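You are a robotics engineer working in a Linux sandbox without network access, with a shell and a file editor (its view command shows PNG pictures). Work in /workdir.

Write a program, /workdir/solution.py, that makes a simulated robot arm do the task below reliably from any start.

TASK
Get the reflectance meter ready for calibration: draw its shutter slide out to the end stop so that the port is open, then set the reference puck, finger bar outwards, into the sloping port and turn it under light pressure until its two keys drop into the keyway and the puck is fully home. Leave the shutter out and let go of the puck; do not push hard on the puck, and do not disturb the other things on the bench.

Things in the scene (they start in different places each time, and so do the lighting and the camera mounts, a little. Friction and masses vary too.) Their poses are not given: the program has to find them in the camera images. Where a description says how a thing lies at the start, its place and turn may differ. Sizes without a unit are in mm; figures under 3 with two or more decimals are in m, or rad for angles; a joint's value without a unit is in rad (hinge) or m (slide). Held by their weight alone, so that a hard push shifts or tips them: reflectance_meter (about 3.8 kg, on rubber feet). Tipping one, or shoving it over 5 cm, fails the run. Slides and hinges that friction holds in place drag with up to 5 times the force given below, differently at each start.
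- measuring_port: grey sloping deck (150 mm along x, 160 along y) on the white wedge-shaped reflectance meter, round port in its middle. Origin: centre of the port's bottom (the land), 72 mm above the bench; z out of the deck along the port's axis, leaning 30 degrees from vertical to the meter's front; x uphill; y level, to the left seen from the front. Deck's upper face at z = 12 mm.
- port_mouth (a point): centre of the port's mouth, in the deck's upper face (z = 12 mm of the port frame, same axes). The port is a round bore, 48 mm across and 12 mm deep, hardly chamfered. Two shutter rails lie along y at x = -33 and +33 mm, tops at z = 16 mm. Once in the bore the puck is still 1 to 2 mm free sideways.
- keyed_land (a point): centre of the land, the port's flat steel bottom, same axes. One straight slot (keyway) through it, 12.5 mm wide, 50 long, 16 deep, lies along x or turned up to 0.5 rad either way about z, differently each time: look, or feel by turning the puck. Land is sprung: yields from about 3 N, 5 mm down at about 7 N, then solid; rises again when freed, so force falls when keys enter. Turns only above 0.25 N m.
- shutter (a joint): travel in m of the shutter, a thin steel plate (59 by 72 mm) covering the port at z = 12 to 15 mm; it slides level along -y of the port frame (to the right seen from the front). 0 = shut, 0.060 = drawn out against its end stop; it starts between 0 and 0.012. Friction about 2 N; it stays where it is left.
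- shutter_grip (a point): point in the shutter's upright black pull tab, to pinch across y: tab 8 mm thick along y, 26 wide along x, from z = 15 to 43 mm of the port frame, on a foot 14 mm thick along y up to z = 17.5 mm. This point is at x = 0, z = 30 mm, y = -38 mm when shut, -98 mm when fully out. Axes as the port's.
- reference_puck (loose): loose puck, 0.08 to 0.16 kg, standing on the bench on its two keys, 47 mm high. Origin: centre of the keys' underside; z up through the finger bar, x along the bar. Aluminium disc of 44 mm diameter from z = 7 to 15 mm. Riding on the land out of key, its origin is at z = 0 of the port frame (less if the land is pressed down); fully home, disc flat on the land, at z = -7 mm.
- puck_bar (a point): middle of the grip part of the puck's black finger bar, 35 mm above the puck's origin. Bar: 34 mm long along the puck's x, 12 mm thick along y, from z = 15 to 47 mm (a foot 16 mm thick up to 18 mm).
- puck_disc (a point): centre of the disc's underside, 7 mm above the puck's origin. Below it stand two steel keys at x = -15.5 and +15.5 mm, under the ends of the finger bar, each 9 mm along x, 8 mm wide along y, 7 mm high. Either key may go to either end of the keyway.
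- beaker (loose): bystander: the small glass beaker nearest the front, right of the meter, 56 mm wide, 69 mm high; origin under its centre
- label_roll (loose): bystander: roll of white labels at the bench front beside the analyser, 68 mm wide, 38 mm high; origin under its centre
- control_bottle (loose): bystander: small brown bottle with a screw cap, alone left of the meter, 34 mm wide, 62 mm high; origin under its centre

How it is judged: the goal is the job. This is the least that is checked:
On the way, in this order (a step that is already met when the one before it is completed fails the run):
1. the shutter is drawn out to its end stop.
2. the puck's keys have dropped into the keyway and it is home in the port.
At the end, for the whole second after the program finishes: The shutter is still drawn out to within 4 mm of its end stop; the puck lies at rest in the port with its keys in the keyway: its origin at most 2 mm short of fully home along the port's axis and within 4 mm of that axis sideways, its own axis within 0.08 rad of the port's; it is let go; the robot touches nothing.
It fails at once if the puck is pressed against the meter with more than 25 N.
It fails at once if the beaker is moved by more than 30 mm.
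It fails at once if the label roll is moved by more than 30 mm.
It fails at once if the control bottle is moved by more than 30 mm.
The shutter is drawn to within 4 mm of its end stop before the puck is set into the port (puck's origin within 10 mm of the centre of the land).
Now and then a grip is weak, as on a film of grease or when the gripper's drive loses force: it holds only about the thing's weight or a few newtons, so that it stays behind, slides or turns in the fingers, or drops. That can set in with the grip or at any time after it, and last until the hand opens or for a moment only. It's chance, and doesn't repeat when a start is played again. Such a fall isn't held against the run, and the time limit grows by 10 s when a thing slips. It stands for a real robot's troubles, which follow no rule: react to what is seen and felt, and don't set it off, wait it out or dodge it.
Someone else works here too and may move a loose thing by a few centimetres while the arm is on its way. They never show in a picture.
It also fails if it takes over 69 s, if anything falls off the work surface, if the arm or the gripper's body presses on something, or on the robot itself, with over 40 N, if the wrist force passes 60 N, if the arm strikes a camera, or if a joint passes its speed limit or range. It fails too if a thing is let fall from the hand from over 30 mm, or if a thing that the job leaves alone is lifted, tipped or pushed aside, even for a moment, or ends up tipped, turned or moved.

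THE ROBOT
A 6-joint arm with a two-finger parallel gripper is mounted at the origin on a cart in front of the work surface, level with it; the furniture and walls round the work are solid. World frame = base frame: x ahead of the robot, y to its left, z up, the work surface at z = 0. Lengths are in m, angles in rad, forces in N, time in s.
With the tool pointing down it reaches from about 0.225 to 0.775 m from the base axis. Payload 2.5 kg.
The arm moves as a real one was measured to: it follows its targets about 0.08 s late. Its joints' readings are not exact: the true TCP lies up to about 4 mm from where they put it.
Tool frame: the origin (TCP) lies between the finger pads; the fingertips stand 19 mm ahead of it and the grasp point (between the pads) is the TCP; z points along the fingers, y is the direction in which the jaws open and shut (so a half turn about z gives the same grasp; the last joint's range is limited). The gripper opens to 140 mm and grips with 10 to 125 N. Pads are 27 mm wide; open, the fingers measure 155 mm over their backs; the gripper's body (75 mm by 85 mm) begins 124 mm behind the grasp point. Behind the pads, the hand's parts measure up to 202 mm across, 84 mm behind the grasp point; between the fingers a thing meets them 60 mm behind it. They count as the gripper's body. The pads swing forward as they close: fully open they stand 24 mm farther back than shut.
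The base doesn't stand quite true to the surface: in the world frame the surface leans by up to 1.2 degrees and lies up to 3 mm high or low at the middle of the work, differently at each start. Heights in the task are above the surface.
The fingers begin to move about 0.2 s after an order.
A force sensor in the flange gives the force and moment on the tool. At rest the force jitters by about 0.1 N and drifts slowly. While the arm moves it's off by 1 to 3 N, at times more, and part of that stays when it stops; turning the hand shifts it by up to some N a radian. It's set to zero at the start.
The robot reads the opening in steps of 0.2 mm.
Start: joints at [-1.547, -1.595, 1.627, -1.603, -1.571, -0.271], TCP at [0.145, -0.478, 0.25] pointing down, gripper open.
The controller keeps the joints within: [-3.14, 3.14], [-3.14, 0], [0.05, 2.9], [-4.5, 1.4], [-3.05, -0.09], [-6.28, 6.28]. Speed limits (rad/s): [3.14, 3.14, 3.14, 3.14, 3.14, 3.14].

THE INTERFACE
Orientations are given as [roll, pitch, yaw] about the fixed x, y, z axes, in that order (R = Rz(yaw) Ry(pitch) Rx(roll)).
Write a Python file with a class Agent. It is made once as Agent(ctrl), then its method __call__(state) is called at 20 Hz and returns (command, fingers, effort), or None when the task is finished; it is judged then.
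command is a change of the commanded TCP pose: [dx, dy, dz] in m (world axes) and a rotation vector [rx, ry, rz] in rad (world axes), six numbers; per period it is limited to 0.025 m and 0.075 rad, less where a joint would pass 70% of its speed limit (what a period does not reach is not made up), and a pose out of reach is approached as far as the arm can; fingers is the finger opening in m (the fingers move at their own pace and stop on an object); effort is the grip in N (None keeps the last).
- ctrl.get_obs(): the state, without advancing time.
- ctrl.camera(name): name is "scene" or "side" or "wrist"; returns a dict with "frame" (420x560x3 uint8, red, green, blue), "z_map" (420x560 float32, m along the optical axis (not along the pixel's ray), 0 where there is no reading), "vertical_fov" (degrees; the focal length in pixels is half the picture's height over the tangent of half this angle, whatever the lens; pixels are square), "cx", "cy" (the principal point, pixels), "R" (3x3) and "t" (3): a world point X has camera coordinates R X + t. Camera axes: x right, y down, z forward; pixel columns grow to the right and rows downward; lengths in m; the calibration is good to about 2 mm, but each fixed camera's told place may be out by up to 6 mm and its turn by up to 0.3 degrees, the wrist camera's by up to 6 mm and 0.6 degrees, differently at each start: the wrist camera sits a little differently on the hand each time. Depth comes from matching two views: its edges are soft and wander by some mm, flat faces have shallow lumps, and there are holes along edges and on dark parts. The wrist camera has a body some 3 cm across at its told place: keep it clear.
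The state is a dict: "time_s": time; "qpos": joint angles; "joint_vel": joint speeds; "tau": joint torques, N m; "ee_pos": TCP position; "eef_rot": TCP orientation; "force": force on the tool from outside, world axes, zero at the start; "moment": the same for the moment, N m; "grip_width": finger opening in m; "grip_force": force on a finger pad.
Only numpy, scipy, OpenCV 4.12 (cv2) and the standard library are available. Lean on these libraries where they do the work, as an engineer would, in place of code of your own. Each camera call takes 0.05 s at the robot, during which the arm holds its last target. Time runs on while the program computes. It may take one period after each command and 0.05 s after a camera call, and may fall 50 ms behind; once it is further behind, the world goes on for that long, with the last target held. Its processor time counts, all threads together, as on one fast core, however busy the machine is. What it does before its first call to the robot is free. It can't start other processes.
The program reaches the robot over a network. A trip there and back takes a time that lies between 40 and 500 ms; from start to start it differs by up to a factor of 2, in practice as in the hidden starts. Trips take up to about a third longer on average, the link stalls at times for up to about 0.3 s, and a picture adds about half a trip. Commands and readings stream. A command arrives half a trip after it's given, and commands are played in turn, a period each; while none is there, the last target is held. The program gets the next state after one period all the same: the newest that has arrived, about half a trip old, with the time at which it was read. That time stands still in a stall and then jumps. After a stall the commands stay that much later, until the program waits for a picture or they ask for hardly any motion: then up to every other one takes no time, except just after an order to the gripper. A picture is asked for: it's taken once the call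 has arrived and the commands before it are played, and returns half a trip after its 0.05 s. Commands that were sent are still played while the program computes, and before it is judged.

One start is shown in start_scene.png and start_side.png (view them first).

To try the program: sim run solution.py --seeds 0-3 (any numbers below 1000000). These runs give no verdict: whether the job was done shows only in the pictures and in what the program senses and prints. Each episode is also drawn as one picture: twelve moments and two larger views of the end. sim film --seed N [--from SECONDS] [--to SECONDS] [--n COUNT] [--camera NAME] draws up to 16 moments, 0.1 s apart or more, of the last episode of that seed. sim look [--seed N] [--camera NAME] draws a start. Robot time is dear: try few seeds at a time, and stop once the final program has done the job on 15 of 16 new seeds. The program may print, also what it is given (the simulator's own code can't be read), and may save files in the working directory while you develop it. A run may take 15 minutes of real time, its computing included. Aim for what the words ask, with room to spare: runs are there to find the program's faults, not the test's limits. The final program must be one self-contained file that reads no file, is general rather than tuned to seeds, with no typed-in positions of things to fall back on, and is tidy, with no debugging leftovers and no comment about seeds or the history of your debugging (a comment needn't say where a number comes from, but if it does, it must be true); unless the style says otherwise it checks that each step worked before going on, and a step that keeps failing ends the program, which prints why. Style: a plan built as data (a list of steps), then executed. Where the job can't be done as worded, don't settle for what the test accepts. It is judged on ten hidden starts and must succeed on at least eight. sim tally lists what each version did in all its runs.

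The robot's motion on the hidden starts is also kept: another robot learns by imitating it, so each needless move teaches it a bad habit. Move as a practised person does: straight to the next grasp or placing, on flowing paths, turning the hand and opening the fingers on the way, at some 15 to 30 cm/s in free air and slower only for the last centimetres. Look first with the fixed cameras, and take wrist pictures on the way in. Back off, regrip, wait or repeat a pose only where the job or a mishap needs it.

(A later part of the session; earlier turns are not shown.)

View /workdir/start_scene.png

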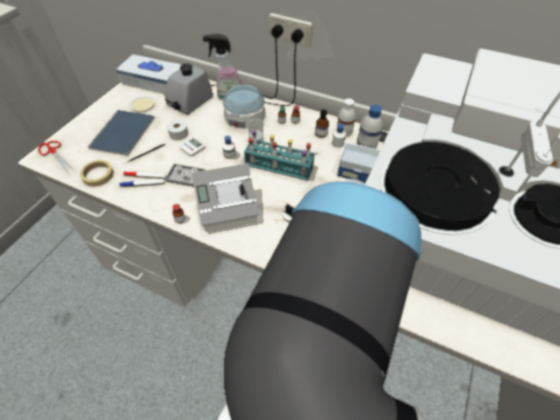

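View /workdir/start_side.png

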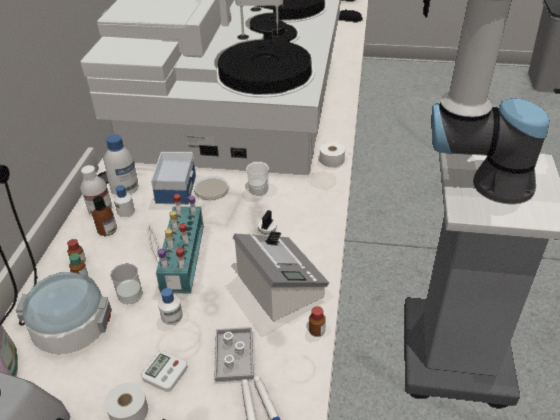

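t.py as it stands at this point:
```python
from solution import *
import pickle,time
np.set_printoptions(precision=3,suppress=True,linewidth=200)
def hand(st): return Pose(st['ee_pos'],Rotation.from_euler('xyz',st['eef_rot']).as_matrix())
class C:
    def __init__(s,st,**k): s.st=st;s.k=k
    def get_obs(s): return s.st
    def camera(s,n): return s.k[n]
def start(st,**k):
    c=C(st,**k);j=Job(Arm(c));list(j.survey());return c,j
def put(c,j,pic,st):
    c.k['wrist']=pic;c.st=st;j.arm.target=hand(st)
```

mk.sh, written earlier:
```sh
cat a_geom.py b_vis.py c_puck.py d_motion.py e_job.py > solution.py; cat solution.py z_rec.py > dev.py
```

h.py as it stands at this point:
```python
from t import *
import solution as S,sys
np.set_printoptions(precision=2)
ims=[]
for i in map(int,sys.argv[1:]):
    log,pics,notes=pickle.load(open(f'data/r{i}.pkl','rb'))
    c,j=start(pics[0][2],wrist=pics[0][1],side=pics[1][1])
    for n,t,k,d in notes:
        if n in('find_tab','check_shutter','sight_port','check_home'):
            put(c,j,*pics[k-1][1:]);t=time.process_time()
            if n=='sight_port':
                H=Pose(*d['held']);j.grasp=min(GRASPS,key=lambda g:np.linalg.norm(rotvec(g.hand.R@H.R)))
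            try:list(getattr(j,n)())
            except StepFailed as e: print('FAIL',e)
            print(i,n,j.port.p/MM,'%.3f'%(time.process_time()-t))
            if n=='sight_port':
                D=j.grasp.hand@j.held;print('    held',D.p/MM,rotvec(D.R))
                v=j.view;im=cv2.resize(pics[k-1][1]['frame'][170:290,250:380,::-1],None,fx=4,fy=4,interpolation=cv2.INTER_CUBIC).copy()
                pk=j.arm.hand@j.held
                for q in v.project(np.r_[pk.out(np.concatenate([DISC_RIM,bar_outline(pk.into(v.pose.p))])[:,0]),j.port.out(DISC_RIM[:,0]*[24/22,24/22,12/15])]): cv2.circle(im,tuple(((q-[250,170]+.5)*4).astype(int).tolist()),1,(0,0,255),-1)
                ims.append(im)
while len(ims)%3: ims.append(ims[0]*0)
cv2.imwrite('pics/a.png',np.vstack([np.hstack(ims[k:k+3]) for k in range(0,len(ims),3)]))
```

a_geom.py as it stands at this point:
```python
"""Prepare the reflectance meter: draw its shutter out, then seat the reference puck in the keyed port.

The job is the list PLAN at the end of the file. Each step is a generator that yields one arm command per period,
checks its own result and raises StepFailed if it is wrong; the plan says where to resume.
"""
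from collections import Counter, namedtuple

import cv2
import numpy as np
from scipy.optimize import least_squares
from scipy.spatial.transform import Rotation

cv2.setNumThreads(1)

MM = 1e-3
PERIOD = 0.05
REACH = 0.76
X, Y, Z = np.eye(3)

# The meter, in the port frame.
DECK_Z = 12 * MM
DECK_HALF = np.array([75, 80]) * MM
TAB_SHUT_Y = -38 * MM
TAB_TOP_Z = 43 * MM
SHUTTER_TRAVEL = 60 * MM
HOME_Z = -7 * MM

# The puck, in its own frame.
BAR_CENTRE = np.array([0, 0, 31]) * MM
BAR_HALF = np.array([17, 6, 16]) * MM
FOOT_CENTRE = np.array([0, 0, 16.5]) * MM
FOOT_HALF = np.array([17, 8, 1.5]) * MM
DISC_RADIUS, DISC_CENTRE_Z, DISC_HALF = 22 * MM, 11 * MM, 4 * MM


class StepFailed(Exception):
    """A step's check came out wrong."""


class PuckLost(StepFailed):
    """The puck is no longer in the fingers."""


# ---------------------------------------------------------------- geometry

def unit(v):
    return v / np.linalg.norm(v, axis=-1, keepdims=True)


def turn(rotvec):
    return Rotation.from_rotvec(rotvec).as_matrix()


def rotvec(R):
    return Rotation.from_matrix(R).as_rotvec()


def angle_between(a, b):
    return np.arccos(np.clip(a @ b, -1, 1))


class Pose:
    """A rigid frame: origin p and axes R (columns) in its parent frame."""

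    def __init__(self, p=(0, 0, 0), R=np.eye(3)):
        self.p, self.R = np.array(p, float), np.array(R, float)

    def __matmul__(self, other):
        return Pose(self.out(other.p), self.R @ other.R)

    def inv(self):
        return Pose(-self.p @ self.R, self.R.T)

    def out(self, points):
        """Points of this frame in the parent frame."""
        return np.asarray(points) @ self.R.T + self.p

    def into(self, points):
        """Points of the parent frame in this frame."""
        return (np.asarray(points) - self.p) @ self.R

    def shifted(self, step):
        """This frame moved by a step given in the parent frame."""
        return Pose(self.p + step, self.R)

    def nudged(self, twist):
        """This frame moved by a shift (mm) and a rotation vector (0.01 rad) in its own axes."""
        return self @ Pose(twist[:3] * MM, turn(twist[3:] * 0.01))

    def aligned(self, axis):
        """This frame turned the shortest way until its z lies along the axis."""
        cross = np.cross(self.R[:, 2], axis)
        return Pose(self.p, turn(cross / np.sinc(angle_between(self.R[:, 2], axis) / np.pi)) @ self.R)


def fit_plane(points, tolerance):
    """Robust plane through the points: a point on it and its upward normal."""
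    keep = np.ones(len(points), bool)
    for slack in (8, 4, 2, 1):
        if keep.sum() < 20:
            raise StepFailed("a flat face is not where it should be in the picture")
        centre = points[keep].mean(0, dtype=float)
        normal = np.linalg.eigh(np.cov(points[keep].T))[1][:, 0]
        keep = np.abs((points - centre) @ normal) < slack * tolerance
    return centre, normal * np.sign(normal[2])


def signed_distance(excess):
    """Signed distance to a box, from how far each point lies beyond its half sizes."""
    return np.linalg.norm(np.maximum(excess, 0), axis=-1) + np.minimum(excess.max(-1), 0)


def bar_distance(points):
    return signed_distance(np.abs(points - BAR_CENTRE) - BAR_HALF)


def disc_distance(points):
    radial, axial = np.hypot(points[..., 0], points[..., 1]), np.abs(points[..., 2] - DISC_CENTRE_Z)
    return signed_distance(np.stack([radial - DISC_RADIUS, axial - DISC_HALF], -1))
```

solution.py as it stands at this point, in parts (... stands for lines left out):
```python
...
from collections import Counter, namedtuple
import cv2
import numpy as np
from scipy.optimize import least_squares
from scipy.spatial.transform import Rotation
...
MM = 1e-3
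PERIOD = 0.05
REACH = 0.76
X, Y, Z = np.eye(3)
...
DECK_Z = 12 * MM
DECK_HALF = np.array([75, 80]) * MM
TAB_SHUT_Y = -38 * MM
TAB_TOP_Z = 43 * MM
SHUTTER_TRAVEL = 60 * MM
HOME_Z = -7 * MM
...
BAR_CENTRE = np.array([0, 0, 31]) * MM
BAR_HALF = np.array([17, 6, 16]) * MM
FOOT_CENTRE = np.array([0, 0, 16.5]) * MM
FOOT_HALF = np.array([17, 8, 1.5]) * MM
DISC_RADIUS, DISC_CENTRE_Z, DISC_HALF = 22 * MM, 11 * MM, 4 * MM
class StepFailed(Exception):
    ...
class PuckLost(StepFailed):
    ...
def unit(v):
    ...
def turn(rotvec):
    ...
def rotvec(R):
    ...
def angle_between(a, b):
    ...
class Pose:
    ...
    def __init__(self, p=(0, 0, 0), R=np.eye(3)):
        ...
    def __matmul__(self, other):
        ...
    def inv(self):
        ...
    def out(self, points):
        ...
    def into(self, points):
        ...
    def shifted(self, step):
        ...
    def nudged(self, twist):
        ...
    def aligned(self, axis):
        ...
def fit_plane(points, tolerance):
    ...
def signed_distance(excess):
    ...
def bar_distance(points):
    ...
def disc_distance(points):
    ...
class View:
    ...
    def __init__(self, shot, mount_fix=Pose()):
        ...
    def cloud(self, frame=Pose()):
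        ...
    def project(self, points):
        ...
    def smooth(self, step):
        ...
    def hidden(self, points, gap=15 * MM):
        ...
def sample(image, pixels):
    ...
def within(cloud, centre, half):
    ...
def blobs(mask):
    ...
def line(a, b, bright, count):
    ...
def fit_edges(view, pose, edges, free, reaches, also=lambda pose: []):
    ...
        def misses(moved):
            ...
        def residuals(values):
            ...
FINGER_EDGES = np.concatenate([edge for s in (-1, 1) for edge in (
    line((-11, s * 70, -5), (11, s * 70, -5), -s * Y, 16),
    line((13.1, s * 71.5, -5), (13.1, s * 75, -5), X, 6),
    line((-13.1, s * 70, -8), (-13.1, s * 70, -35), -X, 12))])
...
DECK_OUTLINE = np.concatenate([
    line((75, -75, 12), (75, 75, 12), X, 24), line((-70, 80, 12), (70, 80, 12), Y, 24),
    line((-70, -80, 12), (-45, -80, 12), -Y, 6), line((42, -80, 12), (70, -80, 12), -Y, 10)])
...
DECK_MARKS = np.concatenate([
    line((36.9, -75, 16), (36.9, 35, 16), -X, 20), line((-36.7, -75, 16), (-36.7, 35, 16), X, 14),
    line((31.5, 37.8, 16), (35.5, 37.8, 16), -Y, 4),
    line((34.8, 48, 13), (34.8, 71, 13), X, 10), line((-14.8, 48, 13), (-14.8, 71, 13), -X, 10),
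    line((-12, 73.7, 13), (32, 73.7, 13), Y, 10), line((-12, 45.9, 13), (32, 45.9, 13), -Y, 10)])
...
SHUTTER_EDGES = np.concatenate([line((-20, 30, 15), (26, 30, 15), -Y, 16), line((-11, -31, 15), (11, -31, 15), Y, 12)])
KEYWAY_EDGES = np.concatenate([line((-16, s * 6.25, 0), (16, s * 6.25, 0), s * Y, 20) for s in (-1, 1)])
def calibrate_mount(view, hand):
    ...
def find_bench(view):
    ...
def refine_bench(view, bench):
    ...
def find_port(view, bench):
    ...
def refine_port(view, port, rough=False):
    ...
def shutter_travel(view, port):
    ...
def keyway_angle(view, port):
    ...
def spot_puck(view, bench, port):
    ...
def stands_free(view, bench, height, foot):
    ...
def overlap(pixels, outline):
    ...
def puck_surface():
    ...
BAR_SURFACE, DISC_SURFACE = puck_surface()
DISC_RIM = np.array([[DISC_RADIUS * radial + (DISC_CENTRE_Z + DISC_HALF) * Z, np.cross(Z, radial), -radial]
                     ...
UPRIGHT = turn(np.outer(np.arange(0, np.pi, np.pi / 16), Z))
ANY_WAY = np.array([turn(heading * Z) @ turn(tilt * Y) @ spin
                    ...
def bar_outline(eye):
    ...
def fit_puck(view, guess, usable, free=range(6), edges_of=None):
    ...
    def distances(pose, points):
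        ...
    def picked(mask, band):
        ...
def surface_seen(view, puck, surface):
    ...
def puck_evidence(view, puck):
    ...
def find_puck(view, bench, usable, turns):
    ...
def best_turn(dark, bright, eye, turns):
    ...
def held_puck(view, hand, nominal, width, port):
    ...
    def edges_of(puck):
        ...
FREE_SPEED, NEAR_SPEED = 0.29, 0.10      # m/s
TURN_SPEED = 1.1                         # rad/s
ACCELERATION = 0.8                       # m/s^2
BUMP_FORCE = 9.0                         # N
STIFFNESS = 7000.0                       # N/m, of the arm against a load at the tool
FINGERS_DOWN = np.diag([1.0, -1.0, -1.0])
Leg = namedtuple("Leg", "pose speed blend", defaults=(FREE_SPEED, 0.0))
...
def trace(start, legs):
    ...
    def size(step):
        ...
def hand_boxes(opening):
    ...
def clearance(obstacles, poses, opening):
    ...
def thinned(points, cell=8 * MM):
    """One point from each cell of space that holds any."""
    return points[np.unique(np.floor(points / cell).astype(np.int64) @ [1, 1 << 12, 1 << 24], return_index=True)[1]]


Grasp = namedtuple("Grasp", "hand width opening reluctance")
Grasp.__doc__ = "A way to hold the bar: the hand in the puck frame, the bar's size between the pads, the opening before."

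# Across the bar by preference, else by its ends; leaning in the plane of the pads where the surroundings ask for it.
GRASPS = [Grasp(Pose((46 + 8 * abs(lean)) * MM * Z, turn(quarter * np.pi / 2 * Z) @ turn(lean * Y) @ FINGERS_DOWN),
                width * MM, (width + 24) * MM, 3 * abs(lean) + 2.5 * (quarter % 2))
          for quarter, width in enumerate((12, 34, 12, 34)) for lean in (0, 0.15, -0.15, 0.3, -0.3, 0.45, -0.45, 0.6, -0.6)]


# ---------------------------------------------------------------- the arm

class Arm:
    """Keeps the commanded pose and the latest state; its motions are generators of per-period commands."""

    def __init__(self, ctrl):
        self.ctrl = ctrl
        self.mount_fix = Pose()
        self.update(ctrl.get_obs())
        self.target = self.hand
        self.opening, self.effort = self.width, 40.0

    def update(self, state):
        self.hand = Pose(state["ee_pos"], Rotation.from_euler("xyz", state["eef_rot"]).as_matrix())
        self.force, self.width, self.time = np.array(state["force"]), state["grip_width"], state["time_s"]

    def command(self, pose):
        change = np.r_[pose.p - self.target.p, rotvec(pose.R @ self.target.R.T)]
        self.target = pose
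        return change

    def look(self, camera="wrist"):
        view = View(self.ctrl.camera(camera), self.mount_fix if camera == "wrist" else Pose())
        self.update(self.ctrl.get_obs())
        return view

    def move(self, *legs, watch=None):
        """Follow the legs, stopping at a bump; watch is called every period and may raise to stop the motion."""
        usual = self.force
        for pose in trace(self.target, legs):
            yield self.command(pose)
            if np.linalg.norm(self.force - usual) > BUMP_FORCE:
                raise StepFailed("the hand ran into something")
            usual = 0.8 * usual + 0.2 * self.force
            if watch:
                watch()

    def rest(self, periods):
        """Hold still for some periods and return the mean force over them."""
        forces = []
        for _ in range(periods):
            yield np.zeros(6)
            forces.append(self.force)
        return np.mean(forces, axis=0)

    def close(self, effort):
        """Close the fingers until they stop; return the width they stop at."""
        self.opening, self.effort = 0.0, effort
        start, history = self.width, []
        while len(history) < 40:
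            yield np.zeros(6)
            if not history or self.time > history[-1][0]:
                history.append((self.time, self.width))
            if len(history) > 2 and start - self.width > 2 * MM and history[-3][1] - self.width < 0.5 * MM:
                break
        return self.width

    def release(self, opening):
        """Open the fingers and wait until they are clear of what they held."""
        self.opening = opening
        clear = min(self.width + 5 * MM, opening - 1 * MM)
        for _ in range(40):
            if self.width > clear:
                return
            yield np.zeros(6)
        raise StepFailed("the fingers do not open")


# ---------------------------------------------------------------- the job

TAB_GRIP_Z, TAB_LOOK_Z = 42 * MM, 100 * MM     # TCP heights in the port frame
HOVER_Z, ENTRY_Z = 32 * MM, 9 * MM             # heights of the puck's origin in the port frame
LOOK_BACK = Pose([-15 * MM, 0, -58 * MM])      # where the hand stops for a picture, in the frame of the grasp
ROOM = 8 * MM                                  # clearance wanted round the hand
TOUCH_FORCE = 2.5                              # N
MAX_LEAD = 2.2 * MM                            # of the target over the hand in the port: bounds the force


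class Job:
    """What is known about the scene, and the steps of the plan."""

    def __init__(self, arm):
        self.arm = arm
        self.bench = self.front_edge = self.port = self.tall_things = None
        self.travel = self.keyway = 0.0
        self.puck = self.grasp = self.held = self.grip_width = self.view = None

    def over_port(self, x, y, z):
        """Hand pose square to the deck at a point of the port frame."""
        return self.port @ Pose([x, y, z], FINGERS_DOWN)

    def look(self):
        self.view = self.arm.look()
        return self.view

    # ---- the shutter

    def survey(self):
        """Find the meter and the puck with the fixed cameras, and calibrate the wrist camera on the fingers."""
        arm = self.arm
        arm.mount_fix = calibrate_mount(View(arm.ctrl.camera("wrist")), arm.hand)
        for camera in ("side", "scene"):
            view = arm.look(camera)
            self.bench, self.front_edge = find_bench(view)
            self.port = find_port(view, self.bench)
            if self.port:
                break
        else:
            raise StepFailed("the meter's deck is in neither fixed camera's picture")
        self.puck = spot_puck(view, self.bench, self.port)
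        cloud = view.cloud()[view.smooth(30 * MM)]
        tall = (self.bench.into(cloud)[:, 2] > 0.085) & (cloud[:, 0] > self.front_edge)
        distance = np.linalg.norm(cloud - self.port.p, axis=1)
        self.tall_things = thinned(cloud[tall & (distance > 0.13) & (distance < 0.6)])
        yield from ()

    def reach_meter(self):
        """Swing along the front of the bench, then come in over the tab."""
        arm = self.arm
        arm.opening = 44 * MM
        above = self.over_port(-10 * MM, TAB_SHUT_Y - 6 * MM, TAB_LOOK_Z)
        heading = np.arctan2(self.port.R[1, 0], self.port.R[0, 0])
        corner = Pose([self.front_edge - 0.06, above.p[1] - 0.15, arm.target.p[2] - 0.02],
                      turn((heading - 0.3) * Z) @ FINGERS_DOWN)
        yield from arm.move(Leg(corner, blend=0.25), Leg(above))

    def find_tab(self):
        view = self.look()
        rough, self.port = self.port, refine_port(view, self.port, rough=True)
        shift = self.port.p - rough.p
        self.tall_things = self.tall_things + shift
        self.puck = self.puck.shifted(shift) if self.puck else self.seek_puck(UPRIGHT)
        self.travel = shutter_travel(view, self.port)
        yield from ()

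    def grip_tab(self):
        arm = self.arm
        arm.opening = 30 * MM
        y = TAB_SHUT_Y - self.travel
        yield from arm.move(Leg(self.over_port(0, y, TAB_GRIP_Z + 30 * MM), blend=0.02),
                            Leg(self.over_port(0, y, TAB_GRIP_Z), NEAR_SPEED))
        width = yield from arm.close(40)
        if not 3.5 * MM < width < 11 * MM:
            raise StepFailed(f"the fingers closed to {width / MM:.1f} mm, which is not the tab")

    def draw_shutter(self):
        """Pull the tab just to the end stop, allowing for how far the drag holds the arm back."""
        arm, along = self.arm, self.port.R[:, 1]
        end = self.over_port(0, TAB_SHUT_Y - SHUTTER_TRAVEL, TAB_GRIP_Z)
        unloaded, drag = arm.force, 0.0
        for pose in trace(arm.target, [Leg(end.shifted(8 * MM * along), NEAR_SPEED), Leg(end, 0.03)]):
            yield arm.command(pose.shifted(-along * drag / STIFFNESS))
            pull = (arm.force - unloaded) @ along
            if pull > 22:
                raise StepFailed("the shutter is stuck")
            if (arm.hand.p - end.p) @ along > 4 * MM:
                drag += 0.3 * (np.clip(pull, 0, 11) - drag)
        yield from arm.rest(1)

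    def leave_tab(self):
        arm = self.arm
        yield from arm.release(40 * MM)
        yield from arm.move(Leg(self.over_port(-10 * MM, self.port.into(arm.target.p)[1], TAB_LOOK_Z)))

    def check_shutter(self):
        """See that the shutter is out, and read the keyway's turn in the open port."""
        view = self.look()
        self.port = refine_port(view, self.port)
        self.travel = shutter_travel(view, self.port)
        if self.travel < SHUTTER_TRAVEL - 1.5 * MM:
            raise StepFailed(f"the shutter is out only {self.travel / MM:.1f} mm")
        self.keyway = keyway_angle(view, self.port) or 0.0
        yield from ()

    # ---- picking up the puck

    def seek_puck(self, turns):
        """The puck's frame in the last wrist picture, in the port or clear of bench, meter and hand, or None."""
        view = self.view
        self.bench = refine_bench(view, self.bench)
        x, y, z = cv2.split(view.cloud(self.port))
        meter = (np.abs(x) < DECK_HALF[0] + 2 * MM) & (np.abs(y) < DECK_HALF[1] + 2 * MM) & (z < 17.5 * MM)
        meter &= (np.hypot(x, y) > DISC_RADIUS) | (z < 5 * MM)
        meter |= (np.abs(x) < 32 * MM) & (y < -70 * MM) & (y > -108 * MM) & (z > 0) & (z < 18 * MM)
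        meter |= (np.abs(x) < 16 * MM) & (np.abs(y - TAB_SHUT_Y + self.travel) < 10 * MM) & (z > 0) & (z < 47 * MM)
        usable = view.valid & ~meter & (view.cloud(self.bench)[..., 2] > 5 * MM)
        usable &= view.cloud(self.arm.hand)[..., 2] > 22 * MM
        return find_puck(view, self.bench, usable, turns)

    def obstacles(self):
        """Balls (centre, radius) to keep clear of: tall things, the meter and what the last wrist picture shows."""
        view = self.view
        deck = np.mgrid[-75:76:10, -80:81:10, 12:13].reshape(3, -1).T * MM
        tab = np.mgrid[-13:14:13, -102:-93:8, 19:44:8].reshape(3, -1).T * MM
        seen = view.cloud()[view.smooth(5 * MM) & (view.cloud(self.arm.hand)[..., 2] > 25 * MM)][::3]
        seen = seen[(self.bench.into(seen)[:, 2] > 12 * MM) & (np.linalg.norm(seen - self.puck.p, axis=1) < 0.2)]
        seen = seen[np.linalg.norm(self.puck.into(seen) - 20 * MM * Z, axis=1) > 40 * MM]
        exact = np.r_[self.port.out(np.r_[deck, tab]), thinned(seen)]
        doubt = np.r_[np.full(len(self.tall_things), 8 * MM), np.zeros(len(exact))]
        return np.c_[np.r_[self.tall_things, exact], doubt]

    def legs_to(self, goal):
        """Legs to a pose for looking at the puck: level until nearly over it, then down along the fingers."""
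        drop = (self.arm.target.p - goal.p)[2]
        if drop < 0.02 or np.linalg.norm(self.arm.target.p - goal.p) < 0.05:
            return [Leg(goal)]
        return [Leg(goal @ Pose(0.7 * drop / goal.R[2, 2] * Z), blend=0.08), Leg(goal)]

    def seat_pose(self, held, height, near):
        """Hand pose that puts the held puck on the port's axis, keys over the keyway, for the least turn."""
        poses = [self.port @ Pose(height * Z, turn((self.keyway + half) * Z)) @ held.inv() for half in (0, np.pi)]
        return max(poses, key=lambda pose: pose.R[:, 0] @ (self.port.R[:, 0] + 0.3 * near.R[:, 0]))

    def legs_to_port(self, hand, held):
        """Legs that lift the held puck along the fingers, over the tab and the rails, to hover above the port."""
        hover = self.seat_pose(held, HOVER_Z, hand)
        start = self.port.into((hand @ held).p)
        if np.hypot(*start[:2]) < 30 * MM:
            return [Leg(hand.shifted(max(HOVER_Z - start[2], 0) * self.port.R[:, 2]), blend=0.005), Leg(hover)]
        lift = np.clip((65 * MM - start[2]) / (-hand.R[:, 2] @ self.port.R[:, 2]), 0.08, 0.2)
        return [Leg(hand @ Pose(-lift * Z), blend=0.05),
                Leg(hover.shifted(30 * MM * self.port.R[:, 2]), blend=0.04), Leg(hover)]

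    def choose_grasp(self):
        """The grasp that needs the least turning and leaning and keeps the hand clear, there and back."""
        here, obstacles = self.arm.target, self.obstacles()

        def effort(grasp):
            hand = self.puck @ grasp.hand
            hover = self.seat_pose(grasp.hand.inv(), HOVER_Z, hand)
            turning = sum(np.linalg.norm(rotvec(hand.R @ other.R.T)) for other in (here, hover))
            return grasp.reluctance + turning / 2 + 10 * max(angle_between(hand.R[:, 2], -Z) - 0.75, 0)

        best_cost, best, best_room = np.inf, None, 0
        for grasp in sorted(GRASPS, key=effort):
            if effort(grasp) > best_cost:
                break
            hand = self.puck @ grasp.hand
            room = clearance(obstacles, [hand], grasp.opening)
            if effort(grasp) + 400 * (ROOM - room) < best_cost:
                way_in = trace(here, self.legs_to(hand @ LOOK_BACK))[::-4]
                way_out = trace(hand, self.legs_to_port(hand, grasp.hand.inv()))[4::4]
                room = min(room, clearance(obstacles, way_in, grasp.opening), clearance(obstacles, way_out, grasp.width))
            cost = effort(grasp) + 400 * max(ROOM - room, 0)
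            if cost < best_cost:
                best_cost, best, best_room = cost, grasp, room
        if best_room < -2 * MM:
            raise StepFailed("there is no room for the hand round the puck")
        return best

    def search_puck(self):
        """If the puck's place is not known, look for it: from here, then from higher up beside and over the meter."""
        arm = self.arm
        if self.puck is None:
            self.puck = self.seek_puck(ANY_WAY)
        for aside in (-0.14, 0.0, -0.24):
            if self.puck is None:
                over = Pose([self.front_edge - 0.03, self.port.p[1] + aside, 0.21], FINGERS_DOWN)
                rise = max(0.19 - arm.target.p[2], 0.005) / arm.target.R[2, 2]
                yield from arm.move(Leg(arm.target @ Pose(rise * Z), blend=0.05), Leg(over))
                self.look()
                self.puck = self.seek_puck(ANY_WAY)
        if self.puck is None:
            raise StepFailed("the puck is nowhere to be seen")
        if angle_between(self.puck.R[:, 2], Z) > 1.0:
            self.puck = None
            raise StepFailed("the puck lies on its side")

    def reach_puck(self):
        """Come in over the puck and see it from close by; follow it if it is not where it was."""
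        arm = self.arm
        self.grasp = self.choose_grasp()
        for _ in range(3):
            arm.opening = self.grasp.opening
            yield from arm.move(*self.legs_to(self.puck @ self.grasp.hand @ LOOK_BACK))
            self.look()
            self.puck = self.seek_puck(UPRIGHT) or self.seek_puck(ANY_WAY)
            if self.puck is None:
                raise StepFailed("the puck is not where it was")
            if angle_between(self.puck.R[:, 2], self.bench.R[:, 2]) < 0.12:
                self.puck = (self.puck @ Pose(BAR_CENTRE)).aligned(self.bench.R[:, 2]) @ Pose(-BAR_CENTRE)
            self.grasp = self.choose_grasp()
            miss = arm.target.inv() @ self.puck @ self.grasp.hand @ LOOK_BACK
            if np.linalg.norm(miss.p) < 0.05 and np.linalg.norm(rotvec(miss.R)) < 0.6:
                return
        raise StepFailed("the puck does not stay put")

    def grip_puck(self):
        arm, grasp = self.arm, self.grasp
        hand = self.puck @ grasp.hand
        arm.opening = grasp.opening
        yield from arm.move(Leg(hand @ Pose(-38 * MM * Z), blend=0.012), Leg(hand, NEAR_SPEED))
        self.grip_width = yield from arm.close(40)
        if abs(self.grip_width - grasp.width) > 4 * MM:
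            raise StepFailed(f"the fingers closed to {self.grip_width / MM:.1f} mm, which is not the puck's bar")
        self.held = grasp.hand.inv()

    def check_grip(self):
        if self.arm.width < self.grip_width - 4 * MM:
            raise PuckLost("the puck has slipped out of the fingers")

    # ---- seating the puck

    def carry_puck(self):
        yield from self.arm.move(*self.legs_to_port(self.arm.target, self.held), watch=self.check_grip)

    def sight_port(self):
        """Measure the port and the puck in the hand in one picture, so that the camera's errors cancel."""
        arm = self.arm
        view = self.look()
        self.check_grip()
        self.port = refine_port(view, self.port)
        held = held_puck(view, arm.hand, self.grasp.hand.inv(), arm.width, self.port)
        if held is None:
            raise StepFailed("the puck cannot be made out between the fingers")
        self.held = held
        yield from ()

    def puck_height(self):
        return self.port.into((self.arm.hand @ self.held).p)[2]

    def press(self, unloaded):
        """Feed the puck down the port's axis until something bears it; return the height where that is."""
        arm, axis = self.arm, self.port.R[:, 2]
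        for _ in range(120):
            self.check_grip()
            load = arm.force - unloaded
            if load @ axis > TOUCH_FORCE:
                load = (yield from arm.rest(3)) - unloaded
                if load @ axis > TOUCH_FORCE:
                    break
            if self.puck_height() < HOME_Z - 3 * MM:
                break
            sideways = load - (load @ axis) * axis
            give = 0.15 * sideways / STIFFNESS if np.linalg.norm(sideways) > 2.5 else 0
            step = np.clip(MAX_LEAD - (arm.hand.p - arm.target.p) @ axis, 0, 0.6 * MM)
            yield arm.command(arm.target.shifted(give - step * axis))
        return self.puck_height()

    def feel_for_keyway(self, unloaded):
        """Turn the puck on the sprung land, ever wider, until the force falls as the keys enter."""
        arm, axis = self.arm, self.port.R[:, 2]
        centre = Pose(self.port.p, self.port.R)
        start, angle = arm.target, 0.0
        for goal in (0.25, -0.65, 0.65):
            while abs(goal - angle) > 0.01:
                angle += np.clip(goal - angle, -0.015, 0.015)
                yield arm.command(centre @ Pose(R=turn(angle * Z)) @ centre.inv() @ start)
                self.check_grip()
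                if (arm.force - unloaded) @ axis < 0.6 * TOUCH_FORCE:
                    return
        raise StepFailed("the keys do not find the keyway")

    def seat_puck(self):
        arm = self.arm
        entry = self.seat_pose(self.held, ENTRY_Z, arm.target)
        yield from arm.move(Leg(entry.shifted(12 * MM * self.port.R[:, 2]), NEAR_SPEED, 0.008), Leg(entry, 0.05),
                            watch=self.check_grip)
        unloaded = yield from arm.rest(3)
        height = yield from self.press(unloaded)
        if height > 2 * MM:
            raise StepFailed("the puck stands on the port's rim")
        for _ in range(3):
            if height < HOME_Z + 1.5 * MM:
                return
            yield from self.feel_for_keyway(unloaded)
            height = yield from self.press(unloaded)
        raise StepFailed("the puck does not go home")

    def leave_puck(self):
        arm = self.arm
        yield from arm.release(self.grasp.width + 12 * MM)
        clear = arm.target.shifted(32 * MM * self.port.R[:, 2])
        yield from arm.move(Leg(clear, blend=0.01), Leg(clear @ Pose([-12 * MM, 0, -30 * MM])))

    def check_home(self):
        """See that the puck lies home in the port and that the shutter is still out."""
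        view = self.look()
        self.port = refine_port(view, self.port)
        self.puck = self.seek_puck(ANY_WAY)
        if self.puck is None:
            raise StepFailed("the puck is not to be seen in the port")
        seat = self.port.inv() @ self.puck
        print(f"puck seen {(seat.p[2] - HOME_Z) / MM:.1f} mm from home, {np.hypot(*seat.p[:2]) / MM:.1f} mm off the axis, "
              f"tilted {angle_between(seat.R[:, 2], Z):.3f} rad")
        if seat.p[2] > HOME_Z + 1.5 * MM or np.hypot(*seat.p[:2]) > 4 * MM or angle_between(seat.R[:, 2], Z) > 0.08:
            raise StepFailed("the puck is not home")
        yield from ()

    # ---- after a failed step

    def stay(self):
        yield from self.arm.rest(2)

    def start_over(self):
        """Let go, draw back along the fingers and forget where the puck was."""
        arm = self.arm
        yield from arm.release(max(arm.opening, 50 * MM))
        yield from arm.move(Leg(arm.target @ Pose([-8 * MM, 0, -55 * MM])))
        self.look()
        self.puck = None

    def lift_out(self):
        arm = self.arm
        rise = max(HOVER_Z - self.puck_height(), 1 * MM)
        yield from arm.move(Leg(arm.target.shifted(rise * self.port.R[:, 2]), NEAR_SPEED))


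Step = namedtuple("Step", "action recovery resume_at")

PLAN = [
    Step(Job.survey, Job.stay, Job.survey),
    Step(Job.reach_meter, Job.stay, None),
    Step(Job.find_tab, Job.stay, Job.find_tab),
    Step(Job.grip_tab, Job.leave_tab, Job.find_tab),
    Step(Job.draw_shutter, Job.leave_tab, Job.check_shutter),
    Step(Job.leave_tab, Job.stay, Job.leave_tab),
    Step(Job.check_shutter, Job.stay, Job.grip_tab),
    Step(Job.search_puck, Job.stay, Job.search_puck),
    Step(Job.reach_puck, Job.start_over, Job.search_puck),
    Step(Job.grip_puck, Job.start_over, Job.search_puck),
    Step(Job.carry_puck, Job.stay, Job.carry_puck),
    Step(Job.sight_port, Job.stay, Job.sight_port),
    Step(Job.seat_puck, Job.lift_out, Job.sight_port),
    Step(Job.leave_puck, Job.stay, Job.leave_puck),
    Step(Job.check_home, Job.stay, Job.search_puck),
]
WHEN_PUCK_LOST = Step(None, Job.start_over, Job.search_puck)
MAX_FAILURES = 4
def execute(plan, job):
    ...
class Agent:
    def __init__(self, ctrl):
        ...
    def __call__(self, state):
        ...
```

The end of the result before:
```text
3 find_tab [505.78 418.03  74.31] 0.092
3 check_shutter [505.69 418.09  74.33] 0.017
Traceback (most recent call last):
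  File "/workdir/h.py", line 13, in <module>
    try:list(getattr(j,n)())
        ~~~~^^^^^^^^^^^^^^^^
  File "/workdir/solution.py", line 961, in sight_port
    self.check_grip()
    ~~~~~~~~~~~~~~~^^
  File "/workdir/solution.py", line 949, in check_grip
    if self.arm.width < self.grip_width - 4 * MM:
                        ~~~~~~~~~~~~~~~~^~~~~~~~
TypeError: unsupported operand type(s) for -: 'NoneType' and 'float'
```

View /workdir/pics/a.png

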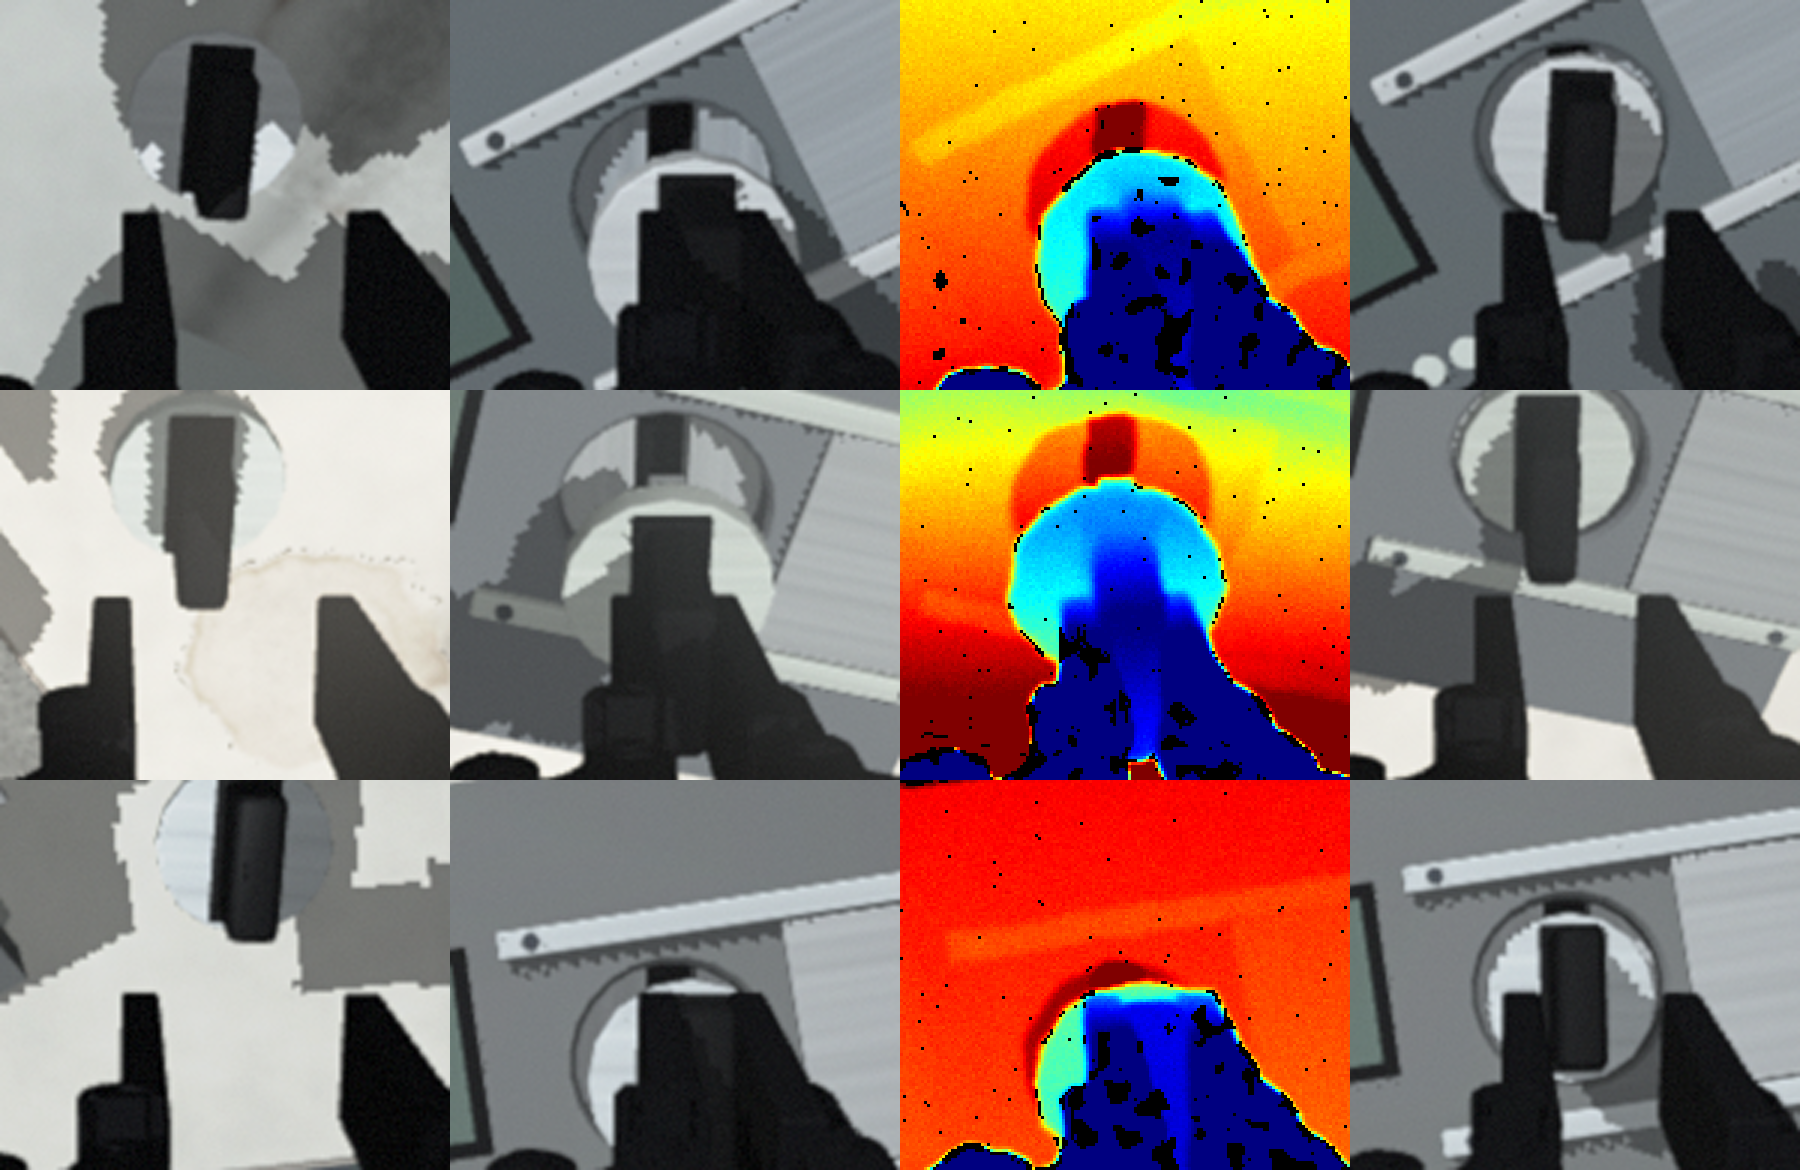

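```bash
cd /workdir; sed -i "s/H=Pose(\*d\['held'\]);/j.grip_width=0;H=Pose(*d['held']);/" h.py; OMP_NUM_THREADS=1 python3 h.py 3 4 2; wc -l solution.py
```

View /workdir/pics/a.png

```text
3 find_tab [505.78 418.03  74.31] 0.084
3 check_shutter [505.69 418.09  74.33] 0.015
3 sight_port [506.11 418.17  74.85] 0.053
    held [2.01 0.   0.48] [-0.    0.01  0.  ]
puck seen -0.1 mm from home, 1.7 mm off the axis, tilted 0.026 rad
3 check_home [505.99 418.13  74.48] 0.086
4 find_tab [525.64 309.58  67.85] 0.018
4 check_shutter [525.63 310.01  68.09] 0.015
4 sight_port [526.19 308.64  69.4 ] 0.054
    held [-0.91  0.    0.52] [ 0.   -0.01  0.  ]
puck seen -0.1 mm from home, 1.6 mm off the axis, tilted 0.005 rad
4 check_home [526.05 308.43  69.01] 0.082
2 find_tab [495.45 377.42  69.71] 0.017
2 check_shutter [495.3  377.51  68.75] 0.016
2 sight_port [495.47 377.22  70.53] 0.051
    held [2.13 0.   0.77] [ 0.   -0.05 -0.  ]
puck seen -0.3 mm from home, 0.9 mm off the axis, tilted 0.035 rad
2 check_home [495.56 376.97  70.18] 0.086
1116 solution.py
```

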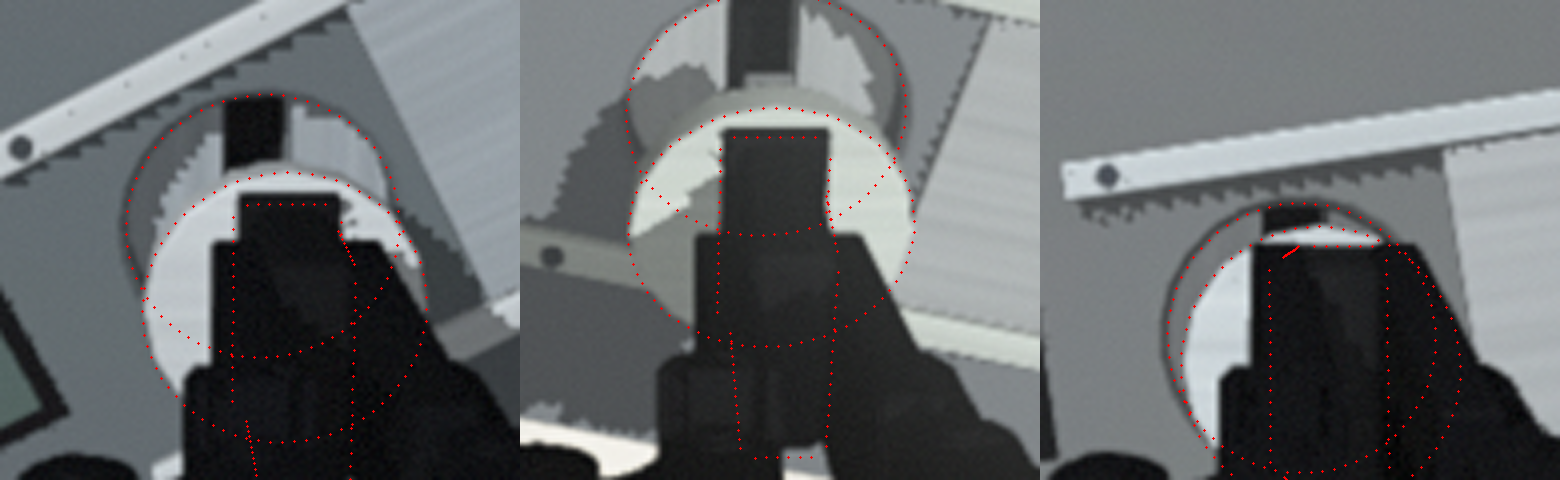

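```bash
cd /workdir; sed -i 's/FOOT_HALF = np.array(\[17, 8, 1.5\])/FOOT_HALF = np.array([18.5, 8, 1.5])/' a_geom.py; sh mk.sh
cat > h2.py <<'E'
from t import *
import solution as S,sys
np.set_printoptions(precision=2)
ims=[]
for i in map(int,sys.argv[1:]):
    log,pics,notes=pickle.load(open(f'data/r{i}.pkl','rb'))
    c,j=start(pics[0][2],wrist=pics[0][1],side=pics[1][1])
    for n,t,k,d in notes:
        put(c,j,*pics[k-1][1:]) if k>2 else 0
        if n in('find_tab','check_shutter'): list(getattr(j,n)())
        if n in('reach_puck','check_home'):
            v=j.look()
            if n=='check_home': j.port=refine_port(v,j.port)
            t=time.process_time();pk=j.seek_puck(UPRIGHT if n[0]=='r' else ANY_WAY);old=Pose(*d['puck']);t=time.process_time()-t
            if not pk: print(i,n,None);continue
            print(i,n,old.into(pk.out(BAR_CENTRE))/MM,rotvec(old.R.T@pk.R),'%.2f %.3f'%(puck_evidence(v,pk),t))
            u=v.project(pk.out([0,0,.025])).astype(int)-50
            im=cv2.resize(pics[k-1][1]['frame'][u[1]:u[1]+100,u[0]:u[0]+100,::-1],None,fx=5,fy=5,interpolation=cv2.INTER_CUBIC).copy()
            for q in v.project(pk.out(np.concatenate([DISC_RIM,bar_outline(pk.into(v.pose.p))])[:,0])): cv2.circle(im,tuple(((q-u+.5)*5).astype(int).tolist()),1,(0,0,255),-1)
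            ims.append(im)
while len(ims)%3: ims.append(ims[0]*0)
cv2.imwrite('pics/a.png',np.vstack([np.hstack(ims[k:k+3]) for k in range(0,len(ims),3)]))
E
OMP_NUM_THREADS=1 python3 h.py 3 4 2 | grep held;OMP_NUM_THREADS=1 python3 h2.py 3 4 2
```

View /workdir/pics/a.png

```text
    held [1.86 0.   0.46] [-0.    0.01 -0.  ]
    held [-0.85 -0.    0.5 ] [ 0.   -0.01 -0.  ]
    held [ 1.83 -0.    0.6 ] [ 0.   -0.02 -0.  ]
3 reach_puck [ 0.69  0.08 31.02] [ 0.01 -0.02  0.01] 1.00 0.040
3 check_home [-0.89 -0.02 31.03] [-0.    0.02 -0.01] 1.00 0.082
4 reach_puck [-0.93 -0.01 31.02] [-0.01  0.    0.  ] 1.00 0.094
4 check_home [ 1.11 -0.01 31.02] [-0.    0.01  0.  ] 0.96 0.076
2 reach_puck [ 0.82  0.08 30.98] [ 0.01 -0.    0.01] 1.00 0.036
2 check_home [-0.54  0.01 31.05] [ 0.    0.03 -0.  ] 1.00 0.080
```

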